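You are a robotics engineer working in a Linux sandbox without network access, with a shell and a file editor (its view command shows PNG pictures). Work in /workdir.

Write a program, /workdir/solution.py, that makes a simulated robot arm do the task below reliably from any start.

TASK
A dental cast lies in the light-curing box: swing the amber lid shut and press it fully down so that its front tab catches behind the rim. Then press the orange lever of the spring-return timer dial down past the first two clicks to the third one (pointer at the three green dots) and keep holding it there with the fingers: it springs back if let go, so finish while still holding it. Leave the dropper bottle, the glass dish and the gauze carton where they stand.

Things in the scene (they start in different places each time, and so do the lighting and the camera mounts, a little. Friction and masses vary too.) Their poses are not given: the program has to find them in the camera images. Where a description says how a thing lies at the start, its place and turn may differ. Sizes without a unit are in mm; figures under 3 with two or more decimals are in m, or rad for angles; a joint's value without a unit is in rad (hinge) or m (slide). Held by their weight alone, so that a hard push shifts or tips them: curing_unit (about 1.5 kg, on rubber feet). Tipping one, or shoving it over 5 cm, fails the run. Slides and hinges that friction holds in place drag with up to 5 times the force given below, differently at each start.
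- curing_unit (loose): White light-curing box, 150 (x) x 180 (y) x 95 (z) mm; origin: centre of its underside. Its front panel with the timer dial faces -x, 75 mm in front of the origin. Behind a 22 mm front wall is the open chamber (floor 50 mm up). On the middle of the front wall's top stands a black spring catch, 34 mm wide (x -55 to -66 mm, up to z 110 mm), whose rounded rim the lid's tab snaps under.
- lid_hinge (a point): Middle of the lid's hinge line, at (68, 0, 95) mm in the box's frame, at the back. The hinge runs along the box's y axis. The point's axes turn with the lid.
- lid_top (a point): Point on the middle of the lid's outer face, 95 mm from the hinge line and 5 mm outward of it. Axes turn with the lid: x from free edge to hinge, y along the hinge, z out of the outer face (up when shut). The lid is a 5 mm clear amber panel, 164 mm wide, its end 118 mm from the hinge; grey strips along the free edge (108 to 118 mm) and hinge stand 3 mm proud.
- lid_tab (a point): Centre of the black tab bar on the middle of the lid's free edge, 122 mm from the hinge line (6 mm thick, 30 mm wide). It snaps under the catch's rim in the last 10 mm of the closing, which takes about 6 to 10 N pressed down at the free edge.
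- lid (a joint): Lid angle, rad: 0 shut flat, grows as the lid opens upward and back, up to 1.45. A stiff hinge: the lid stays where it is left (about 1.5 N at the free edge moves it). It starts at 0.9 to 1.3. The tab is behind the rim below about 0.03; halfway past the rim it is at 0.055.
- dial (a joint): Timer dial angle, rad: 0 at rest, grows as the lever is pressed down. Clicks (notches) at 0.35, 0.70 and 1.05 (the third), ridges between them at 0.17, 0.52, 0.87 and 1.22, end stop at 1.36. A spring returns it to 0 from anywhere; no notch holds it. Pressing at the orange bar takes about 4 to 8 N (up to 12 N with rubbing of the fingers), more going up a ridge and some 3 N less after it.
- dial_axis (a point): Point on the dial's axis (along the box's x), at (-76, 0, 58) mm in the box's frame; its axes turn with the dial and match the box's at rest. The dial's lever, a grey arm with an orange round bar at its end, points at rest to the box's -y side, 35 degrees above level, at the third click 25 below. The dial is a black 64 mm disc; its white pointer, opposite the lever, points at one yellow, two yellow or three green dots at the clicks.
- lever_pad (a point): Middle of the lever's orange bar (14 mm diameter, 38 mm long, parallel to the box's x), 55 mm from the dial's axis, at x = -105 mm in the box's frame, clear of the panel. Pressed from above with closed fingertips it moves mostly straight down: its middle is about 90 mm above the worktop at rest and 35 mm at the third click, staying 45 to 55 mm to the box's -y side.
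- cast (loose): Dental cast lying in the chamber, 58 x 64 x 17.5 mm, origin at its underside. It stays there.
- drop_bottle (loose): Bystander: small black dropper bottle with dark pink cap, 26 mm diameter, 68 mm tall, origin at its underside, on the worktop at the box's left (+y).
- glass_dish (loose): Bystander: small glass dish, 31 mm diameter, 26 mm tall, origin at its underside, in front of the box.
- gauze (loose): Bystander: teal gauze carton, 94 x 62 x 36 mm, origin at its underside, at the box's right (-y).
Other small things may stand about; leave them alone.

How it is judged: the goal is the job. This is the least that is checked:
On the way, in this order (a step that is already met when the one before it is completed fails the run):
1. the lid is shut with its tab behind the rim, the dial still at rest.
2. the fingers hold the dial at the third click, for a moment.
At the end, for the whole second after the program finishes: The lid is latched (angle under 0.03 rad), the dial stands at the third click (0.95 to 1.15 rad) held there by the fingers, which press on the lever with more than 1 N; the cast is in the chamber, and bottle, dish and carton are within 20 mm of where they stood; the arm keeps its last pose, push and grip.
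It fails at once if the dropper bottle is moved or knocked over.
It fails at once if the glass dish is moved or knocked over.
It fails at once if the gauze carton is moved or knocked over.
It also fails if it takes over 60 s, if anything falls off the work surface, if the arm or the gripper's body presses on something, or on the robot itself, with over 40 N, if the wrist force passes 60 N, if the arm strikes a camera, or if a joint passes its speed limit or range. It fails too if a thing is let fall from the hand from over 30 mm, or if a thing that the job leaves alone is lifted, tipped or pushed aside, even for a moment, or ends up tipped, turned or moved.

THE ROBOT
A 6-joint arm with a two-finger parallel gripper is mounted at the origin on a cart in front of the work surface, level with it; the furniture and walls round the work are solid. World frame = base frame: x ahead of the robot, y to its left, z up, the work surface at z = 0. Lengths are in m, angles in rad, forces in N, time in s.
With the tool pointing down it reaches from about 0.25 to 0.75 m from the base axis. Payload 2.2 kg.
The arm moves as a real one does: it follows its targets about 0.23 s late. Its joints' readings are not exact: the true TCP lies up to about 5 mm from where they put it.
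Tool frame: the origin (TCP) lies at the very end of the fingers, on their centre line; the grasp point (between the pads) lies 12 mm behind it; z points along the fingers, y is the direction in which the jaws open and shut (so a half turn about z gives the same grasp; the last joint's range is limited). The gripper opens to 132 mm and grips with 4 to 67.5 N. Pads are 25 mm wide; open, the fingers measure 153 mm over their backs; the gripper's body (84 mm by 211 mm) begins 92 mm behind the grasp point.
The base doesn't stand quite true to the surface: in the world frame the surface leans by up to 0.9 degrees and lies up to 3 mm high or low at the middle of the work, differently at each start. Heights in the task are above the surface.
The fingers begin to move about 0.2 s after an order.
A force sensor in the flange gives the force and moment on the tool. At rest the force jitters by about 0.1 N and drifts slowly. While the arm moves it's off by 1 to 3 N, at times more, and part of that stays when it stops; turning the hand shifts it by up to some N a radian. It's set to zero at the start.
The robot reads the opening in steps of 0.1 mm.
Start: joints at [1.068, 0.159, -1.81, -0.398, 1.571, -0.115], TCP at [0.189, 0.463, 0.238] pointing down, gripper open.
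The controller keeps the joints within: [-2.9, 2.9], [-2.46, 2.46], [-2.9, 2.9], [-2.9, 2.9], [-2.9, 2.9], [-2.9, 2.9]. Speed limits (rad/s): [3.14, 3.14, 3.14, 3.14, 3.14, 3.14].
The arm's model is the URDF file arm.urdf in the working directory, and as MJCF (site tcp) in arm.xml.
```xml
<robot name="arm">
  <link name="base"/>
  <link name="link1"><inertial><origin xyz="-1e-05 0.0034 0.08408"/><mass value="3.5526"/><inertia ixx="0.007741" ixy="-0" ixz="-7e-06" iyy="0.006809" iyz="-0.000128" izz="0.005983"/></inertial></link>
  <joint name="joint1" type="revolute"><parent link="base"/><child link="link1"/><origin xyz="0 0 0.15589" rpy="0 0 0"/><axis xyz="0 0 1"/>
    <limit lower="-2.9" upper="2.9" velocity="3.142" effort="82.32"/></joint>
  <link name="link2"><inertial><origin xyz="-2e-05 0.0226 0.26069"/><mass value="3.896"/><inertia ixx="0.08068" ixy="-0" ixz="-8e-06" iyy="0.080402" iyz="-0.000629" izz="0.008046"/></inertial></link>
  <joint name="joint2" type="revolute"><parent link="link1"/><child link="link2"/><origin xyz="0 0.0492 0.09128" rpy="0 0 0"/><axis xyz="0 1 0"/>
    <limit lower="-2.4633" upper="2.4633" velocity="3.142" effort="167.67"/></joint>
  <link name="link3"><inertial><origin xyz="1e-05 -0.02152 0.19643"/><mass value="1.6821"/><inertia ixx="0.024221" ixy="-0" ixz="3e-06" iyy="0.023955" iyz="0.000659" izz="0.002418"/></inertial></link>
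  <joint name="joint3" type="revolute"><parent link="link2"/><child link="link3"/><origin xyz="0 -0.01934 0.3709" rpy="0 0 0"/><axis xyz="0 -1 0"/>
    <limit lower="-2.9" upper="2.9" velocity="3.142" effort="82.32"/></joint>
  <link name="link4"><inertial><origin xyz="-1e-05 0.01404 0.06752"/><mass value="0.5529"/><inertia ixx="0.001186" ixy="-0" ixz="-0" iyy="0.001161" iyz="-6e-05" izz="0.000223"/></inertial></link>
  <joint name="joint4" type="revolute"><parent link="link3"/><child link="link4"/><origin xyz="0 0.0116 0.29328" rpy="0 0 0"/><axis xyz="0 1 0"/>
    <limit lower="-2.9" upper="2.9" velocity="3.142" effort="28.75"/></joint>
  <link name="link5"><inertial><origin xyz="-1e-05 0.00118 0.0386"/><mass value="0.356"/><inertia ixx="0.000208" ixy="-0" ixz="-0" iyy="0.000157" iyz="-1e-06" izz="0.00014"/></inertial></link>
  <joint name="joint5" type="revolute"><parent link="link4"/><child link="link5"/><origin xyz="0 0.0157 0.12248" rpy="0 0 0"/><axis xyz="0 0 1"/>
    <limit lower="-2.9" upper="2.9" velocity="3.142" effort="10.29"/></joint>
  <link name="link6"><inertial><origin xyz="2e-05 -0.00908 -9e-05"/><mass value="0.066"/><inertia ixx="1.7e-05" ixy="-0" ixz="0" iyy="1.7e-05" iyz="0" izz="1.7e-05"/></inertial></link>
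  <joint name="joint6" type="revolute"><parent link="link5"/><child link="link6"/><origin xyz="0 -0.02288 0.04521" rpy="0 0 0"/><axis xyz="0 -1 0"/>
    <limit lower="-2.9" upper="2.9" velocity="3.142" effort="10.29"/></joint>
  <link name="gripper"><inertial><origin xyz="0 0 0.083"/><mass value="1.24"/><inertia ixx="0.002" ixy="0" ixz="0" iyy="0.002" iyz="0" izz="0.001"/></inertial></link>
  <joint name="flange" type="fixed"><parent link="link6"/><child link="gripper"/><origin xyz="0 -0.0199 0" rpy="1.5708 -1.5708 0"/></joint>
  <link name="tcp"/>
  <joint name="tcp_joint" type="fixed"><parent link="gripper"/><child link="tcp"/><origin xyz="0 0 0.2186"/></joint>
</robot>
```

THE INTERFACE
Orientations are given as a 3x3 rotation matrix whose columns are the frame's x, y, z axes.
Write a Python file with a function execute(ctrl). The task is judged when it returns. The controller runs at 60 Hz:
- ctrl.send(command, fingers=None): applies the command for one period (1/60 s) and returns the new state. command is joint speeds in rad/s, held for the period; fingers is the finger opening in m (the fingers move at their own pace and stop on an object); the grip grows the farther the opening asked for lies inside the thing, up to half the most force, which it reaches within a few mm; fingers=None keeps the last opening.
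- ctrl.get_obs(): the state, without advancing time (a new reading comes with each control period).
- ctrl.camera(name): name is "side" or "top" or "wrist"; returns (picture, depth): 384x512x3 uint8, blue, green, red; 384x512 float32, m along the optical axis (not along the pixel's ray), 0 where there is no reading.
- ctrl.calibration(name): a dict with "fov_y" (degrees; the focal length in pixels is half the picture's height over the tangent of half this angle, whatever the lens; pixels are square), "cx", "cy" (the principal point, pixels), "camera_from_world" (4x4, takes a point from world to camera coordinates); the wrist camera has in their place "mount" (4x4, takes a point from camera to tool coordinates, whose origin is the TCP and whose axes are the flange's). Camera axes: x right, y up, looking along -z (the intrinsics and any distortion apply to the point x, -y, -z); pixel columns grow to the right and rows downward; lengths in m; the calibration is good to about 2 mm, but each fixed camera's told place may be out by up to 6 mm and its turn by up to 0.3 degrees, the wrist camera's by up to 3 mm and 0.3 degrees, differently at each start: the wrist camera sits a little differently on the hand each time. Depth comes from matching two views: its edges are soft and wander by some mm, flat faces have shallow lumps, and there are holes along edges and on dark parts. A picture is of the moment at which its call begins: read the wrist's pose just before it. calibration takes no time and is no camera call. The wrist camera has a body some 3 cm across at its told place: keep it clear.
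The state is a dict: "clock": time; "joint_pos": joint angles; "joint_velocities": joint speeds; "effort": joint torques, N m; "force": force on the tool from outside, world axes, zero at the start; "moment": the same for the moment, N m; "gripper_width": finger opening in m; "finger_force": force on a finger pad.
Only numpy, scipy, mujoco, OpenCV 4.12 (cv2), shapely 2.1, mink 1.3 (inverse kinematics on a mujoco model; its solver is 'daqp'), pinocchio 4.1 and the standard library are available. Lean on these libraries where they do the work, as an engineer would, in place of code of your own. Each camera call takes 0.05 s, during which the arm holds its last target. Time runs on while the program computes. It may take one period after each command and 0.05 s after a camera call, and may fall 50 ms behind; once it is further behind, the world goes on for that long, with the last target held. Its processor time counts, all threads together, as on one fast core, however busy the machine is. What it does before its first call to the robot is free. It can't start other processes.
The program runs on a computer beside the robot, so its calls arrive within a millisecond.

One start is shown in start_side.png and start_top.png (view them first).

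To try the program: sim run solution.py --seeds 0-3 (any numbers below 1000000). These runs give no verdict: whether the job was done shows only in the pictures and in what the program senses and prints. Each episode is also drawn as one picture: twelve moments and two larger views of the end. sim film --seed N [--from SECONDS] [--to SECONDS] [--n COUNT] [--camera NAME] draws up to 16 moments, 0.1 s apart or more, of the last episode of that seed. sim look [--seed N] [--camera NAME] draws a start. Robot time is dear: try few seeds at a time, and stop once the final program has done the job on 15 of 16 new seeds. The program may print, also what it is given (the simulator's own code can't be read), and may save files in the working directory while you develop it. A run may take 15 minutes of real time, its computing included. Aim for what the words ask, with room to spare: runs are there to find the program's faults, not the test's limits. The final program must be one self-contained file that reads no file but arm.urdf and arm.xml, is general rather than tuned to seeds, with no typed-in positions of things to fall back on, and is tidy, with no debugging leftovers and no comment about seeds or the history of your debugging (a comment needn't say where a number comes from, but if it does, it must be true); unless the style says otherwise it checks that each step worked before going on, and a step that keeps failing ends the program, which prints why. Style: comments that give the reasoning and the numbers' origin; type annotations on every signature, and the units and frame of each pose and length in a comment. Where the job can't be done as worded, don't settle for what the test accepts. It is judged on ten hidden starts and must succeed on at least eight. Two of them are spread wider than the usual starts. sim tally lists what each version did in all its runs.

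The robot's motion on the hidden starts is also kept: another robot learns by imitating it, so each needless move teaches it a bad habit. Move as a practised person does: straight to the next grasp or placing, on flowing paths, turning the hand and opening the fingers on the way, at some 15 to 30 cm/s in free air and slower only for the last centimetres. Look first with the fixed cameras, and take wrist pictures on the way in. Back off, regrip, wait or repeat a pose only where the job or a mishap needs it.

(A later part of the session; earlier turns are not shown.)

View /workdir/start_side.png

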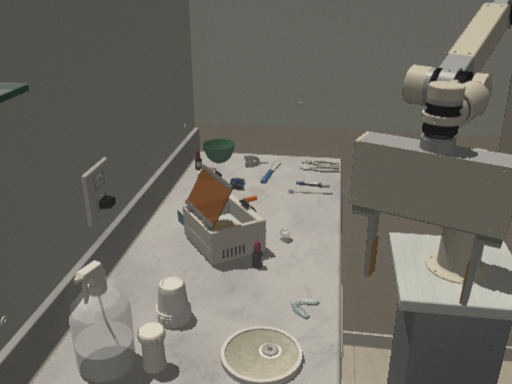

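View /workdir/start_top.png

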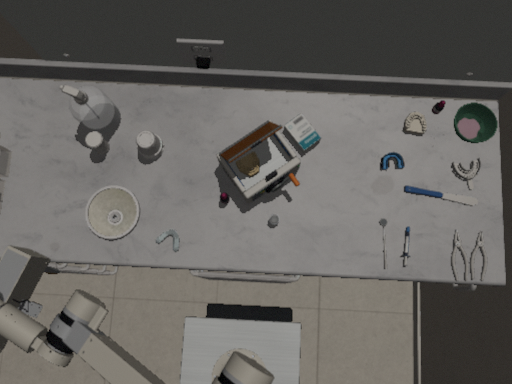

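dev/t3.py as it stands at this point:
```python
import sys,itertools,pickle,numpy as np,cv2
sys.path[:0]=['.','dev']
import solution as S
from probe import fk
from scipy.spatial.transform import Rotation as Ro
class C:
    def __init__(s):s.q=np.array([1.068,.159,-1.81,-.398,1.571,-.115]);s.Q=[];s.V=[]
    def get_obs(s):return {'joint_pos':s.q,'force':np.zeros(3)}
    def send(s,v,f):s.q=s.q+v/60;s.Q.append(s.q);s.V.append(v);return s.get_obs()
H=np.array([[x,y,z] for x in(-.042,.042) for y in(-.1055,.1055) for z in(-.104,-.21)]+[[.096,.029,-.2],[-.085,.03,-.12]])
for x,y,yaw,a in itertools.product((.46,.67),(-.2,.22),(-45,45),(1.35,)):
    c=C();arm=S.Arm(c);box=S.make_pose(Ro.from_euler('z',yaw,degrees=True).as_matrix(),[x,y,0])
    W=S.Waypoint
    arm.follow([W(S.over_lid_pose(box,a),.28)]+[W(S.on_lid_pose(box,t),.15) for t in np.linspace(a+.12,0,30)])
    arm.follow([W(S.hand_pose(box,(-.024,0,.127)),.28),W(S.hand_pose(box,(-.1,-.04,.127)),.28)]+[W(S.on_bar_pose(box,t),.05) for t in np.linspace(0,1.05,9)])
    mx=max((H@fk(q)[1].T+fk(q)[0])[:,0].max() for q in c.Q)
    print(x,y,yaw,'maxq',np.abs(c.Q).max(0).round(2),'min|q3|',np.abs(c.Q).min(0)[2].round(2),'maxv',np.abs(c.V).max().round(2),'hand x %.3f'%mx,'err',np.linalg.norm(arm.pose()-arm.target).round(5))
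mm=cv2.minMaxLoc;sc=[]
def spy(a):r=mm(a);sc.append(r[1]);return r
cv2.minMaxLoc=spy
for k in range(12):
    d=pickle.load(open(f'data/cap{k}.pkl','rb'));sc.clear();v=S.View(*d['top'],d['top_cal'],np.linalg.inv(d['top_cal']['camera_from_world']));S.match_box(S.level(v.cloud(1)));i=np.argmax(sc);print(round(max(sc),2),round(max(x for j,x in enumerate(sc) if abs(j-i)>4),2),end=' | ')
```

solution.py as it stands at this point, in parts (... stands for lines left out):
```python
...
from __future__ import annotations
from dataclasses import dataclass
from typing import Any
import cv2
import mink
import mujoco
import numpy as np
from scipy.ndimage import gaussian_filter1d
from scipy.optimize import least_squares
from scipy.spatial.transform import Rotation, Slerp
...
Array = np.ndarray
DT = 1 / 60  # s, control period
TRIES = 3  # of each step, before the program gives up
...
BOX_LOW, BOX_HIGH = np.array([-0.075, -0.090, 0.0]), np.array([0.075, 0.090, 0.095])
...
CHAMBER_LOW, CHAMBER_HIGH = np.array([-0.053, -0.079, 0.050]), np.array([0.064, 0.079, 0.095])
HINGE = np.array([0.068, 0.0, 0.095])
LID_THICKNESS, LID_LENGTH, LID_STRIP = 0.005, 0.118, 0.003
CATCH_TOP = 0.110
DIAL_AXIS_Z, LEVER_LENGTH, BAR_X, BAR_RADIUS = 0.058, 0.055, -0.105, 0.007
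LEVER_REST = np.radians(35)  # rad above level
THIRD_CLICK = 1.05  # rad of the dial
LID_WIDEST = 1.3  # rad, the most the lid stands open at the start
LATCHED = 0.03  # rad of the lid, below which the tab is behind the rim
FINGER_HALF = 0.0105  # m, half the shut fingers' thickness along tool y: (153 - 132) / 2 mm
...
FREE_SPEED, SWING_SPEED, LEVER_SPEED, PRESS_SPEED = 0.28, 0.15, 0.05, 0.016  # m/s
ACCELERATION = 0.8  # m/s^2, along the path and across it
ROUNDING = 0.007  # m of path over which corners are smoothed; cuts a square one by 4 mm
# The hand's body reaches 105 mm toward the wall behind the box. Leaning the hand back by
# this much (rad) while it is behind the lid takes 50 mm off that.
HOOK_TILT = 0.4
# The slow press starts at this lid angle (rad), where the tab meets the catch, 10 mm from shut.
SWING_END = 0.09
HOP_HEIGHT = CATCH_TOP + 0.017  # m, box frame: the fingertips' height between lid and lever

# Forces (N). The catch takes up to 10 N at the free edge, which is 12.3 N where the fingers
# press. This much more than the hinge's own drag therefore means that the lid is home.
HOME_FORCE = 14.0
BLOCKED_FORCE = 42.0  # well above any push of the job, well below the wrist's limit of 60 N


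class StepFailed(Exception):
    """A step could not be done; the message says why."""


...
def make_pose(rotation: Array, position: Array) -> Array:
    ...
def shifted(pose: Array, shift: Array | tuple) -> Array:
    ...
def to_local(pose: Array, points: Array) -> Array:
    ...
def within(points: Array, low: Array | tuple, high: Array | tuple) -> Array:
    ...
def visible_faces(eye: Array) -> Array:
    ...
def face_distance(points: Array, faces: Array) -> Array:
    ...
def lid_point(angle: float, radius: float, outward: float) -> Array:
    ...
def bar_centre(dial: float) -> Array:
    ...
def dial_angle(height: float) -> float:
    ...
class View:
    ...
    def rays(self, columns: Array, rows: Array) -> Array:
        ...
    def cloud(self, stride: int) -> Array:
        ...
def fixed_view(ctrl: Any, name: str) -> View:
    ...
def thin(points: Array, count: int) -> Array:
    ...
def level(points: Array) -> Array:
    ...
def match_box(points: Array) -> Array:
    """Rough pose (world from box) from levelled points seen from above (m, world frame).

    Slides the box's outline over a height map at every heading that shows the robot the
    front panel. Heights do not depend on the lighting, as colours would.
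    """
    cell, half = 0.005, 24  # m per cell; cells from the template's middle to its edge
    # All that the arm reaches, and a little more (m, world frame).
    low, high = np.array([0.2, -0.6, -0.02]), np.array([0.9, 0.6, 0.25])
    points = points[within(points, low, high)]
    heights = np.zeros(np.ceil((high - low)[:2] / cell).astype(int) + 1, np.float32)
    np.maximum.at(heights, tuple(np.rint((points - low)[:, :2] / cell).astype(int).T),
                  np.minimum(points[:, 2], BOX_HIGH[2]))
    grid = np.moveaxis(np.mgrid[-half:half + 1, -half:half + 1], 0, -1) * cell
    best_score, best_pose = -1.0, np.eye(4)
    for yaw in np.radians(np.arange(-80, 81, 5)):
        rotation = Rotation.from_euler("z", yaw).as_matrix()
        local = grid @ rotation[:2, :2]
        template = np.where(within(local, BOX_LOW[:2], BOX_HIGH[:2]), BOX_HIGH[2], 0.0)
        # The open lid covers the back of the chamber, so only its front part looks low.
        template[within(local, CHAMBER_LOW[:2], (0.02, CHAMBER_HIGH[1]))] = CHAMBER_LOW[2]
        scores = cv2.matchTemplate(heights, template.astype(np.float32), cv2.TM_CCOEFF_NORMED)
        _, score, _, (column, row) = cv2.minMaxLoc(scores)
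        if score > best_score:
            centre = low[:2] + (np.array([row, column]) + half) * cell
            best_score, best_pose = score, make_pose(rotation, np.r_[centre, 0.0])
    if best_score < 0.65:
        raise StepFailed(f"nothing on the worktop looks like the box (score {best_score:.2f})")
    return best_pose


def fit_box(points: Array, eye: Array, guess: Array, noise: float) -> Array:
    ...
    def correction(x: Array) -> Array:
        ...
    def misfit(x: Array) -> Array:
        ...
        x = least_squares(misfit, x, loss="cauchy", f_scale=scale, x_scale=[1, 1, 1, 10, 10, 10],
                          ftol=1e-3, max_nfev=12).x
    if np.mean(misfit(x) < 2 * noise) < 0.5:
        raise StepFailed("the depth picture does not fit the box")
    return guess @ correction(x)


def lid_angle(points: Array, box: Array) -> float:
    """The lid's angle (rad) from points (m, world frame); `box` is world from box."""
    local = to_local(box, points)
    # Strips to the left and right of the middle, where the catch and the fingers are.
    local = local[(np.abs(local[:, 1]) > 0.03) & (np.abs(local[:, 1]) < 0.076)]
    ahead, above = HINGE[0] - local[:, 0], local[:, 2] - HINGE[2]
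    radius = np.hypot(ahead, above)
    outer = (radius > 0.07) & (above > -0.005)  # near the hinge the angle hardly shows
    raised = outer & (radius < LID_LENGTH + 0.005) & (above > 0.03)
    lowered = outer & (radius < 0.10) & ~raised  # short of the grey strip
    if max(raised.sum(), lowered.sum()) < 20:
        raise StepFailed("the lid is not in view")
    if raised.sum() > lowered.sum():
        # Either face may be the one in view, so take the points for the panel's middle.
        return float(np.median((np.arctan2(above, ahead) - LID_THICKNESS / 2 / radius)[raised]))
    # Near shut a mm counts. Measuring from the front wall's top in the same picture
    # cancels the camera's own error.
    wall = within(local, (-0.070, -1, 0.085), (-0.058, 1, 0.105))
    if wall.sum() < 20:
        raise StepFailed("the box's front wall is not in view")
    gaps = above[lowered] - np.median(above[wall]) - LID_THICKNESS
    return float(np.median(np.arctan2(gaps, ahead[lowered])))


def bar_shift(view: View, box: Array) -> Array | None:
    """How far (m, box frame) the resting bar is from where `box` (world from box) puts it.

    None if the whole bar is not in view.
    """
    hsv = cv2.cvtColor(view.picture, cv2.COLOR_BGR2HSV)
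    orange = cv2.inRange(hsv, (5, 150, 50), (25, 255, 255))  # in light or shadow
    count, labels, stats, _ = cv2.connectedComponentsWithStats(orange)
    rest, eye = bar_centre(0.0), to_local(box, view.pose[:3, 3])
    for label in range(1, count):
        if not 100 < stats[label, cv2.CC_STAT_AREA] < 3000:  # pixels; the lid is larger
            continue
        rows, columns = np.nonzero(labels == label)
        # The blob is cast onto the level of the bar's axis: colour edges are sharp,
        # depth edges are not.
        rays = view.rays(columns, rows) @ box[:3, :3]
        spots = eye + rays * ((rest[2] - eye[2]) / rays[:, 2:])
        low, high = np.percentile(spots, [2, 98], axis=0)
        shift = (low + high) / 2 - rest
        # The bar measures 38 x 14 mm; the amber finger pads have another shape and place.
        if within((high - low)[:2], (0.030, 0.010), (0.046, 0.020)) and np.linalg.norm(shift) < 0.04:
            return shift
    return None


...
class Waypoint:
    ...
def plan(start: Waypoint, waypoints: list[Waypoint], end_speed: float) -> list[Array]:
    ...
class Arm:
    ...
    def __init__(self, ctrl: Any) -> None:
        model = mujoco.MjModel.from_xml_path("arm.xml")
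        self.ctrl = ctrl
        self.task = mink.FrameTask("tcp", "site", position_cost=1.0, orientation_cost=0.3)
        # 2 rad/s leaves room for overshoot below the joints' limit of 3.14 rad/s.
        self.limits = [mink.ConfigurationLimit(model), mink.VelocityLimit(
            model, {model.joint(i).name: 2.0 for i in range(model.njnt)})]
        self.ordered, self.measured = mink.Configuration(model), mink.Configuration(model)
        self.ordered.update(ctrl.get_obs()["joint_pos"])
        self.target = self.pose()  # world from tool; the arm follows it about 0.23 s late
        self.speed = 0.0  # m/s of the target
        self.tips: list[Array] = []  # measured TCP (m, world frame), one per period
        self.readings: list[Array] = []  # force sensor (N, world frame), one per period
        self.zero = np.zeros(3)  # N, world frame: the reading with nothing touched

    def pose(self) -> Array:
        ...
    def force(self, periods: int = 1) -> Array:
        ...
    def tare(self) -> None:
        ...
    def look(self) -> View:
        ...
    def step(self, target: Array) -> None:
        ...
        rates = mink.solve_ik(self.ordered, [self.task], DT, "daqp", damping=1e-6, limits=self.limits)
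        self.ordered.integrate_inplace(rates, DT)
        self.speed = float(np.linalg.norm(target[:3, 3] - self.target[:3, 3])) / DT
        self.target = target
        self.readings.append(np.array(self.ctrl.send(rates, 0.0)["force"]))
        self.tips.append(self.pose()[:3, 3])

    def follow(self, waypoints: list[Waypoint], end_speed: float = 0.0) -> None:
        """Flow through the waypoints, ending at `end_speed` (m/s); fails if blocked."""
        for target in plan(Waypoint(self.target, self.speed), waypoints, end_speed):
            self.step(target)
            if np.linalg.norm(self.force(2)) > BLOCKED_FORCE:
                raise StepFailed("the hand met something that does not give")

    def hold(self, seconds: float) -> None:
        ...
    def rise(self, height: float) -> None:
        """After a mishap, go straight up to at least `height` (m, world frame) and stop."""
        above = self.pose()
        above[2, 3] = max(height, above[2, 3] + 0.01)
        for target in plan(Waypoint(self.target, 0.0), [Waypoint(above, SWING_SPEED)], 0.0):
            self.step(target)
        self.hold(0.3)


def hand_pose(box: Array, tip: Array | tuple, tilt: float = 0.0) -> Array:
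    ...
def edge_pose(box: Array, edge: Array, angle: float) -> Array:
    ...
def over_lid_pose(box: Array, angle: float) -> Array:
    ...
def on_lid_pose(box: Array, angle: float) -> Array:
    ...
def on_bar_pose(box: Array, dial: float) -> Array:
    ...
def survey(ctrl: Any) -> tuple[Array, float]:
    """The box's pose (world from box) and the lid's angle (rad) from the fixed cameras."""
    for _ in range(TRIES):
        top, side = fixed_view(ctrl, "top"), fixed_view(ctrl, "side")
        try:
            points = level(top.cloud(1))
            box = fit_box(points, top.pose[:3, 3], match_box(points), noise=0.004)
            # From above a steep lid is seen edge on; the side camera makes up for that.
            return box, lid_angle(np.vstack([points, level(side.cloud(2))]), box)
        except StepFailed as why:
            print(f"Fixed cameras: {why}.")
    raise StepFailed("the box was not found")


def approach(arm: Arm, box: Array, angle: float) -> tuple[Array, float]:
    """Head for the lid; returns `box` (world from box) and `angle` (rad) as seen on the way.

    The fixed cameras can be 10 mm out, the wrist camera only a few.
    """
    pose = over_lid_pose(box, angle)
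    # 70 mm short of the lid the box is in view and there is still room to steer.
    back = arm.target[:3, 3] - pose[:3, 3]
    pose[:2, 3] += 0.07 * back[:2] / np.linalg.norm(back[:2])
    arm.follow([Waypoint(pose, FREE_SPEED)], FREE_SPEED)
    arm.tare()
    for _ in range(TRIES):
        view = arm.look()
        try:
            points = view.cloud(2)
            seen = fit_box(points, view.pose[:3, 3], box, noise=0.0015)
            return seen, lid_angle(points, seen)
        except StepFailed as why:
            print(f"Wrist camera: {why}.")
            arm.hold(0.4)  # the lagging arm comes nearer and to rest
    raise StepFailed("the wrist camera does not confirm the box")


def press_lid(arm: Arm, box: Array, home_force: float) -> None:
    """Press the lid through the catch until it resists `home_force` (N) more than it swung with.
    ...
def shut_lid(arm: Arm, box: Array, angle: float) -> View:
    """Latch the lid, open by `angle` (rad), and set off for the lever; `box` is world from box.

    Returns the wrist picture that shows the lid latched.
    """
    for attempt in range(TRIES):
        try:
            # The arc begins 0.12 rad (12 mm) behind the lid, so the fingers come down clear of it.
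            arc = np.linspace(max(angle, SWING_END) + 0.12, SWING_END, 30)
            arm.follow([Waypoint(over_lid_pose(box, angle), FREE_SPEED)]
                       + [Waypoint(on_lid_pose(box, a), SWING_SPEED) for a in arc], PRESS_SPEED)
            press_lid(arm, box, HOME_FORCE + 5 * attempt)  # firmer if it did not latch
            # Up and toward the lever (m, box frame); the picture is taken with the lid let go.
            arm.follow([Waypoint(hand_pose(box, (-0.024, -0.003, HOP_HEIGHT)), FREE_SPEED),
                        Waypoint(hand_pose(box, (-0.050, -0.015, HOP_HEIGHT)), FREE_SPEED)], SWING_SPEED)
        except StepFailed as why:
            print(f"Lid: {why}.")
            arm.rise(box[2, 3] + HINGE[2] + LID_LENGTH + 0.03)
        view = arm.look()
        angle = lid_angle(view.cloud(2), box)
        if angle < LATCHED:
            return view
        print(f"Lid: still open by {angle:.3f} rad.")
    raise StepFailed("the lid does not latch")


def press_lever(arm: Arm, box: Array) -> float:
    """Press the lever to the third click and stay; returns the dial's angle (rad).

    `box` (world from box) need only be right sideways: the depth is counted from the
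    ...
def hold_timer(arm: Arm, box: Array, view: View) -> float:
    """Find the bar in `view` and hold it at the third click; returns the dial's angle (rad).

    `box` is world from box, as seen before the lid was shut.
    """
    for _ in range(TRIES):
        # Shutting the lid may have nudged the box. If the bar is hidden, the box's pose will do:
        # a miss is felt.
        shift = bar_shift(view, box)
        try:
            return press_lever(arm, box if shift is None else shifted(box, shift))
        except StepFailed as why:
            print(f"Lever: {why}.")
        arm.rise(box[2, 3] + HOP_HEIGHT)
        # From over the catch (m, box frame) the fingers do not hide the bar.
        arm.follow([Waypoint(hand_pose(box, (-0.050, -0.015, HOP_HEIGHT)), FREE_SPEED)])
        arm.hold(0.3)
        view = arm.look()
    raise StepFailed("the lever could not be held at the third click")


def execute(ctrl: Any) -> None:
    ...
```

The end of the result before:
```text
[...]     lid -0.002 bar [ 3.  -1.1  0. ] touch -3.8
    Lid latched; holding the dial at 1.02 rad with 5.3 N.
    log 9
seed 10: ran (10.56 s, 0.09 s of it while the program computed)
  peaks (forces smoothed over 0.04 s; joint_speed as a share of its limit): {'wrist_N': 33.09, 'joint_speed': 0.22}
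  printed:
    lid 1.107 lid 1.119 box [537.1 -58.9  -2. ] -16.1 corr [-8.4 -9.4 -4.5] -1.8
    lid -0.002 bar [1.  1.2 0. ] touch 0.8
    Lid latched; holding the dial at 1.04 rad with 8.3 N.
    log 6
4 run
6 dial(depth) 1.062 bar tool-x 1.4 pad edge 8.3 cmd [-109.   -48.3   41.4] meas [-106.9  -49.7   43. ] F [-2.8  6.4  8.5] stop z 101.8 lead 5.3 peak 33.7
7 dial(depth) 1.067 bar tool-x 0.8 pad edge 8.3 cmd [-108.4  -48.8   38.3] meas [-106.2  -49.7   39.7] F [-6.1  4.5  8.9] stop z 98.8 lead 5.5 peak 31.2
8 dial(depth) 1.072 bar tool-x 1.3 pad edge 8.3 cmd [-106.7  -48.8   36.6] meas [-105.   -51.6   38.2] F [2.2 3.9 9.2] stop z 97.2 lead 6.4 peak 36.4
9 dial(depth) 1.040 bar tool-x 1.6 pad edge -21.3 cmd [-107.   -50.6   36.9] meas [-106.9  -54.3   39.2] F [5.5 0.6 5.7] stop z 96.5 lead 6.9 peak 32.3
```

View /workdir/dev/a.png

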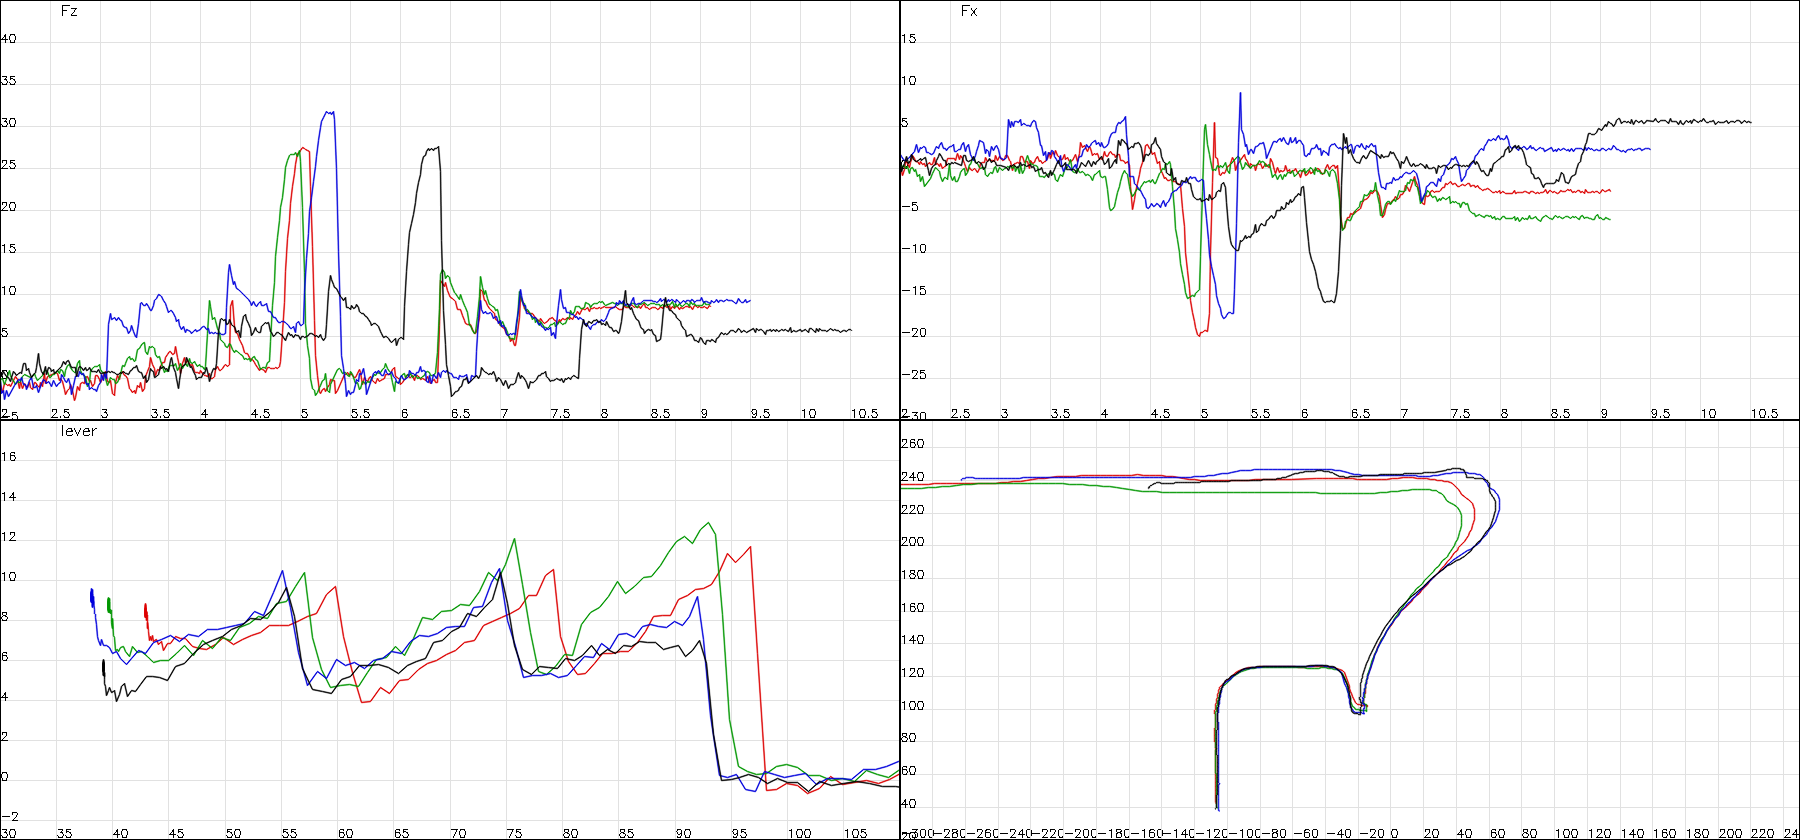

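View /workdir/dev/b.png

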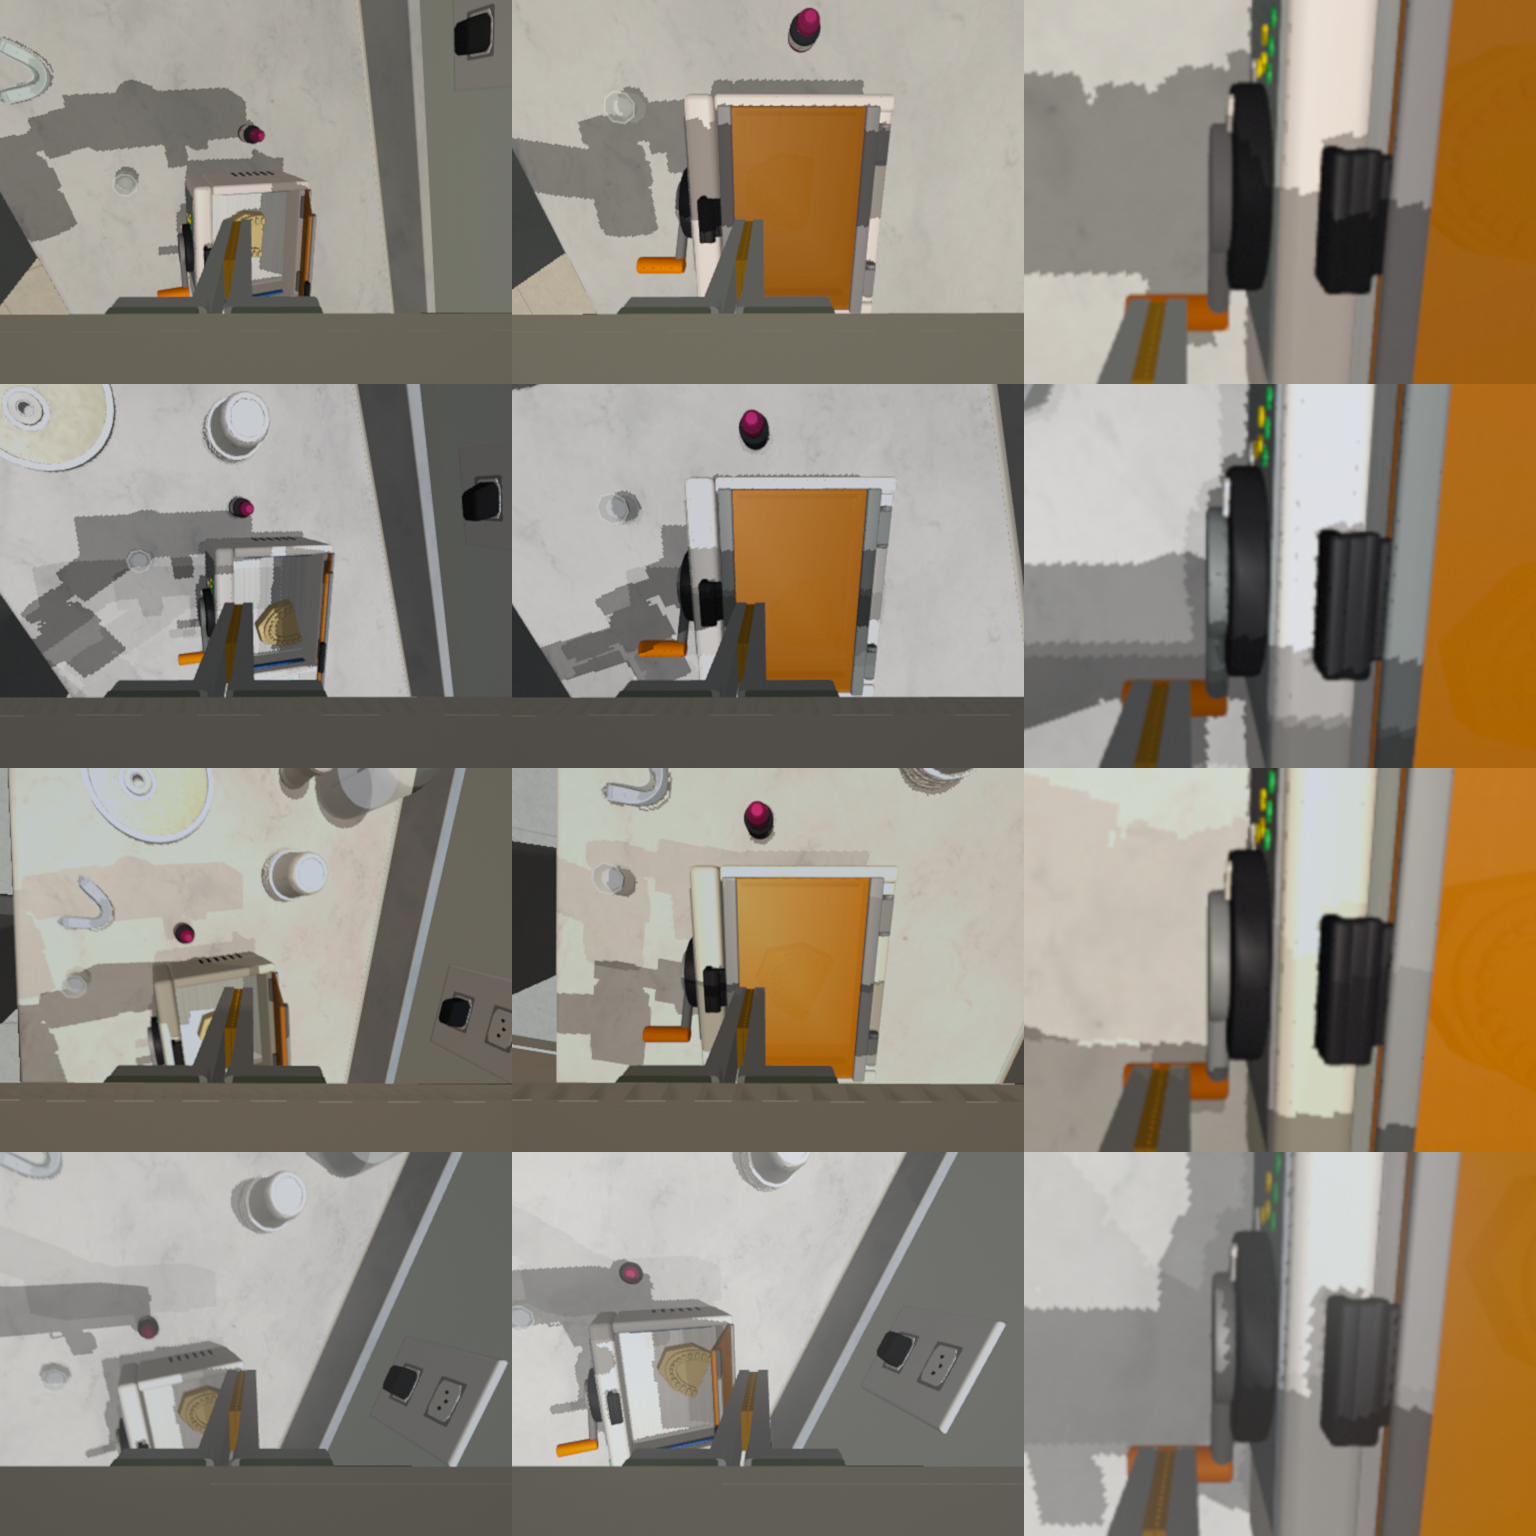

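```bash
cd /workdir; python - <<'E'
s=open('solution.py').read()
def rep(a,b):
    global s
    assert s.count(a)==1,a
    s=s.replace(a,b)
rep("BLOCKED_FORCE = 42.0  # well above any push of the job, well below the wrist's limit of 60 N",
    "BLOCKED_FORCE = 35.0  # twice what swinging the lid or pressing the lever takes, rubbing included")
rep("    if best_score < 0.65:\n","    if best_score < 0.55:  # the box scores about 0.8\n")
rep("(5, 150, 50), (25, 255, 255))  # in light or shadow","(5, 120, 50), (25, 255, 255))  # in light, shadow or glare")
rep('''        self.task = mink.FrameTask("tcp", "site", position_cost=1.0, orientation_cost=0.3)
        # 2 rad/s leaves room for overshoot below the joints' limit of 3.14 rad/s.
        self.limits = [mink.ConfigurationLimit(model), mink.VelocityLimit(
            model, {model.joint(i).name: 2.0 for i in range(model.njnt)})]
''','''        # The turn about the fingers hardly matters to a push, so it is what gives way
        # if the last joint runs out of range.
        self.task = mink.FrameTask("tcp", "site", position_cost=1.0, orientation_cost=[0.3, 0.3, 0.03])
        # 0.05 rad and 2 rad/s leave room for overshoot within the ranges and 3.14 rad/s.
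        self.limits = [mink.ConfigurationLimit(model, min_distance_from_limits=0.05),
                       mink.VelocityLimit(model, {model.joint(i).name: 2.0 for i in range(model.njnt)})]
''')
rep('''end_speed: float = 0.0) -> None:
        """Flow through the waypoints, ending at `end_speed` (m/s); fails if blocked."""''','''end_speed: float = 0.0, guarded: bool = True) -> None:
        """Flow through the waypoints, ending at `end_speed` (m/s).

        A `guarded` move fails if it is blocked; one that lifts off from a push need not be.
        """''')
rep("            if np.linalg.norm(self.force(2)) > BLOCKED","            if guarded and np.linalg.norm(self.force(2)) > BLOCKED")
rep('''        for target in plan(Waypoint(self.target, 0.0), [Waypoint(above, SWING_SPEED)], 0.0):
            self.step(target)
        self.hold(0.3)
''','''        self.follow([Waypoint(above, SWING_SPEED)], guarded=False)
        self.hold(0.3)  # the arm catches up
''')
rep('''HOP_HEIGHT = CATCH_TOP + 0.017  # m, box frame: the fingertips' height between lid and lever
''','''HOP_HEIGHT = CATCH_TOP + 0.017  # m, box frame: the fingertips' height between lid and lever
# TCP (m, box frame) on that hop from which the wrist camera sees both the lid and the bar.
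HOP_LOOKOUT = (-0.050, -0.015, HOP_HEIGHT)
''')
rep('''                        Waypoint(hand_pose(box, (-0.050, -0.015, HOP_HEIGHT)), FREE_SPEED)], SWING_SPEED)''','''                        Waypoint(hand_pose(box, HOP_LOOKOUT), FREE_SPEED)], SWING_SPEED, guarded=False)''')
rep('''        # From over the catch (m, box frame) the fingers do not hide the bar.
        arm.follow([Waypoint(hand_pose(box, (-0.050, -0.015, HOP_HEIGHT)), FREE_SPEED)])
        arm.hold(0.3)
''','''        arm.follow([Waypoint(hand_pose(box, HOP_LOOKOUT), FREE_SPEED)])
        arm.hold(0.3)  # the arm catches up
''')
rep('''        view = arm.look()
        try:
            points = view.cloud(2)
            seen = fit_box(points, view.pose[:3, 3], box, noise=0.0015)
            return seen, lid_angle(points, seen)
        except StepFailed as why:
            print(f"Wrist camera: {why}.")
            arm.hold(0.4)  # the lagging arm comes nearer and to rest
''','''        view = arm.look()
        points = view.cloud(2)
        try:
            box = fit_box(points, view.pose[:3, 3], box, noise=0.0015)
        except StepFailed as why:
            print(f"Wrist camera: {why}.")
            arm.hold(0.4)  # the lagging arm comes nearer and to rest
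            continue
        # The fingers can hide a lid seen edge on. The fixed cameras' angle is good to about
        # 0.06 rad and then serves, opened by that much so as to come down behind the lid.
        seen = lid_angle(points, box)
        return box, seen if seen is not None and abs(seen - angle) < 0.2 else angle + 0.06
''')
rep('''def lid_angle(points: Array, box: Array) -> float:
    """The lid's angle (rad) from points (m, world frame); `box` is world from box."""''','''def lid_angle(points: Array, box: Array) -> float | None:
    """The lid's angle (rad) from points (m, world frame), or None if it is not in view.

    `box` is world from box.
    """''')
rep('''        raise StepFailed("the lid is not in view")''','''        return None''')
rep('''        raise StepFailed("the box's front wall is not in view")''','''        return None''')
rep('''            return box, lid_angle(np.vstack([points, level(side.cloud(2))]), box)
''','''            angle = lid_angle(np.vstack([points, level(side.cloud(2))]), box)
            if angle is None:
                raise StepFailed("the lid is not in view")
            return box, angle
''')
rep('''        angle = lid_angle(view.cloud(2), box)
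        if angle < LATCHED:
            return view
        print(f"Lid: still open by {angle:.3f} rad.")
''','''        seen = lid_angle(view.cloud(2), box)
        if seen is None:
            raise StepFailed("the lid is not in view after the push")
        if seen < LATCHED:
            return view
        angle = seen
        print(f"Lid: still open by {angle:.3f} rad.")
''')
open('solution.py','w').write(s)
w=open('dev/wrap.txt').read().replace("round(r,3),end","r and round(r,3),end");open('dev/wrap.txt','w').write(w)
t=open('dev/t3.py').read().replace("np.linalg.norm(arm.pose()-arm.target).round(5)","np.linalg.norm((arm.pose()-arm.target)[:3,3]).round(5),np.linalg.norm((arm.pose()-arm.target)[:3,2]).round(4)");open('dev/t3.py','w').write(t)
E
python dev/t3.py | head -8
cat solution.py dev/wrap.txt > dev/fault.py; cat >> dev/fault.py <<'E'
_n={'p':0,'b':0}
_pl,_bs=press_lid,bar_shift
def press_lid(arm,box,f):
    _n['p']+=1
    if _n['p']==1:
        arm.hold(.3);return
    return _pl(arm,box,f)
def bar_shift(v,b):
    _n['b']+=1;r=_bs(v,b)
    return r+[0,-.035,0] if _n['b']==1 else r
E
sim run dev/fault.py --seeds 9; python dev/plot.py 10; python dev/ev.py 10
```

View /workdir/dev/a.png

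```text
0.46 -0.2 -45 maxq [1.07 0.4  2.52 1.35 1.57 1.37] min|q3| 1.81 maxv 0.89 hand x 0.581 err 0.0 0.0
0.46 -0.2 45 maxq [1.07 0.58 2.35 1.05 2.01 2.85] min|q3| 1.81 maxv 1.35 hand x 0.584 err 0.00044 0.0013
0.46 0.22 -45 maxq [1.07 0.46 2.34 1.23 1.57 0.43] min|q3| 1.81 maxv 0.68 hand x 0.581 err 0.0 0.0
0.46 0.22 45 maxq [1.07 0.46 2.35 1.25 1.78 2.24] min|q3| 1.81 maxv 1.47 hand x 0.581 err 0.0 0.0
0.67 -0.2 -45 maxq [1.07 0.78 2.08 0.92 1.57 1.17] min|q3| 1.25 maxv 1.11 hand x 0.791 err 0.0 0.0
0.67 -0.2 45 maxq [1.07 0.91 2.13 0.8  1.99 2.85] min|q3| 1.18 maxv 1.07 hand x 0.791 err 6e-05 0.0002
0.67 0.22 -45 maxq [1.07 0.81 1.82 0.84 1.57 0.55] min|q3| 1.15 maxv 0.92 hand x 0.791 err 0.0 0.0
0.67 0.22 45 maxq [1.07 0.8  1.84 0.87 1.81 2.28] min|q3| 1.23 maxv 1.06 hand x 0.791 err 0.0 0.0
seed 9: ran (16.02 s, 0.07 s of it while the program computed)
  peaks (forces smoothed over 0.04 s; joint_speed as a share of its limit): {'wrist_N': 32.29, 'joint_speed': 0.32}
  printed:
    lid 1.208 lid None box [ 6.248e+02 -3.180e+01  1.000e-01] 28.5 corr [-14.    3.   -1.6] -0.3
    lid 0.15 Lid: still open by 0.150 rad.
    lid -0.0 bar [ 3.6 -0.5  0. ] Lever: the fingers missed the lever.
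    bar [3.6 0.  0. ] touch -3.8
    Lid latched; holding the dial at 1.03 rad with 4.2 N.
    log 10
seed 9 drawn, picture: /workdir/pics/film_24_9.png
1 run
10 dial(depth) 1.051 bar tool-x 1.3 pad edge -21.3 cmd [-106.4  -49.4   36.8] meas [-106.4  -52.9   38.8] F [ 5.5 -0.   4.5] stop z 96.7 lead 6.9 peak 33.0
```

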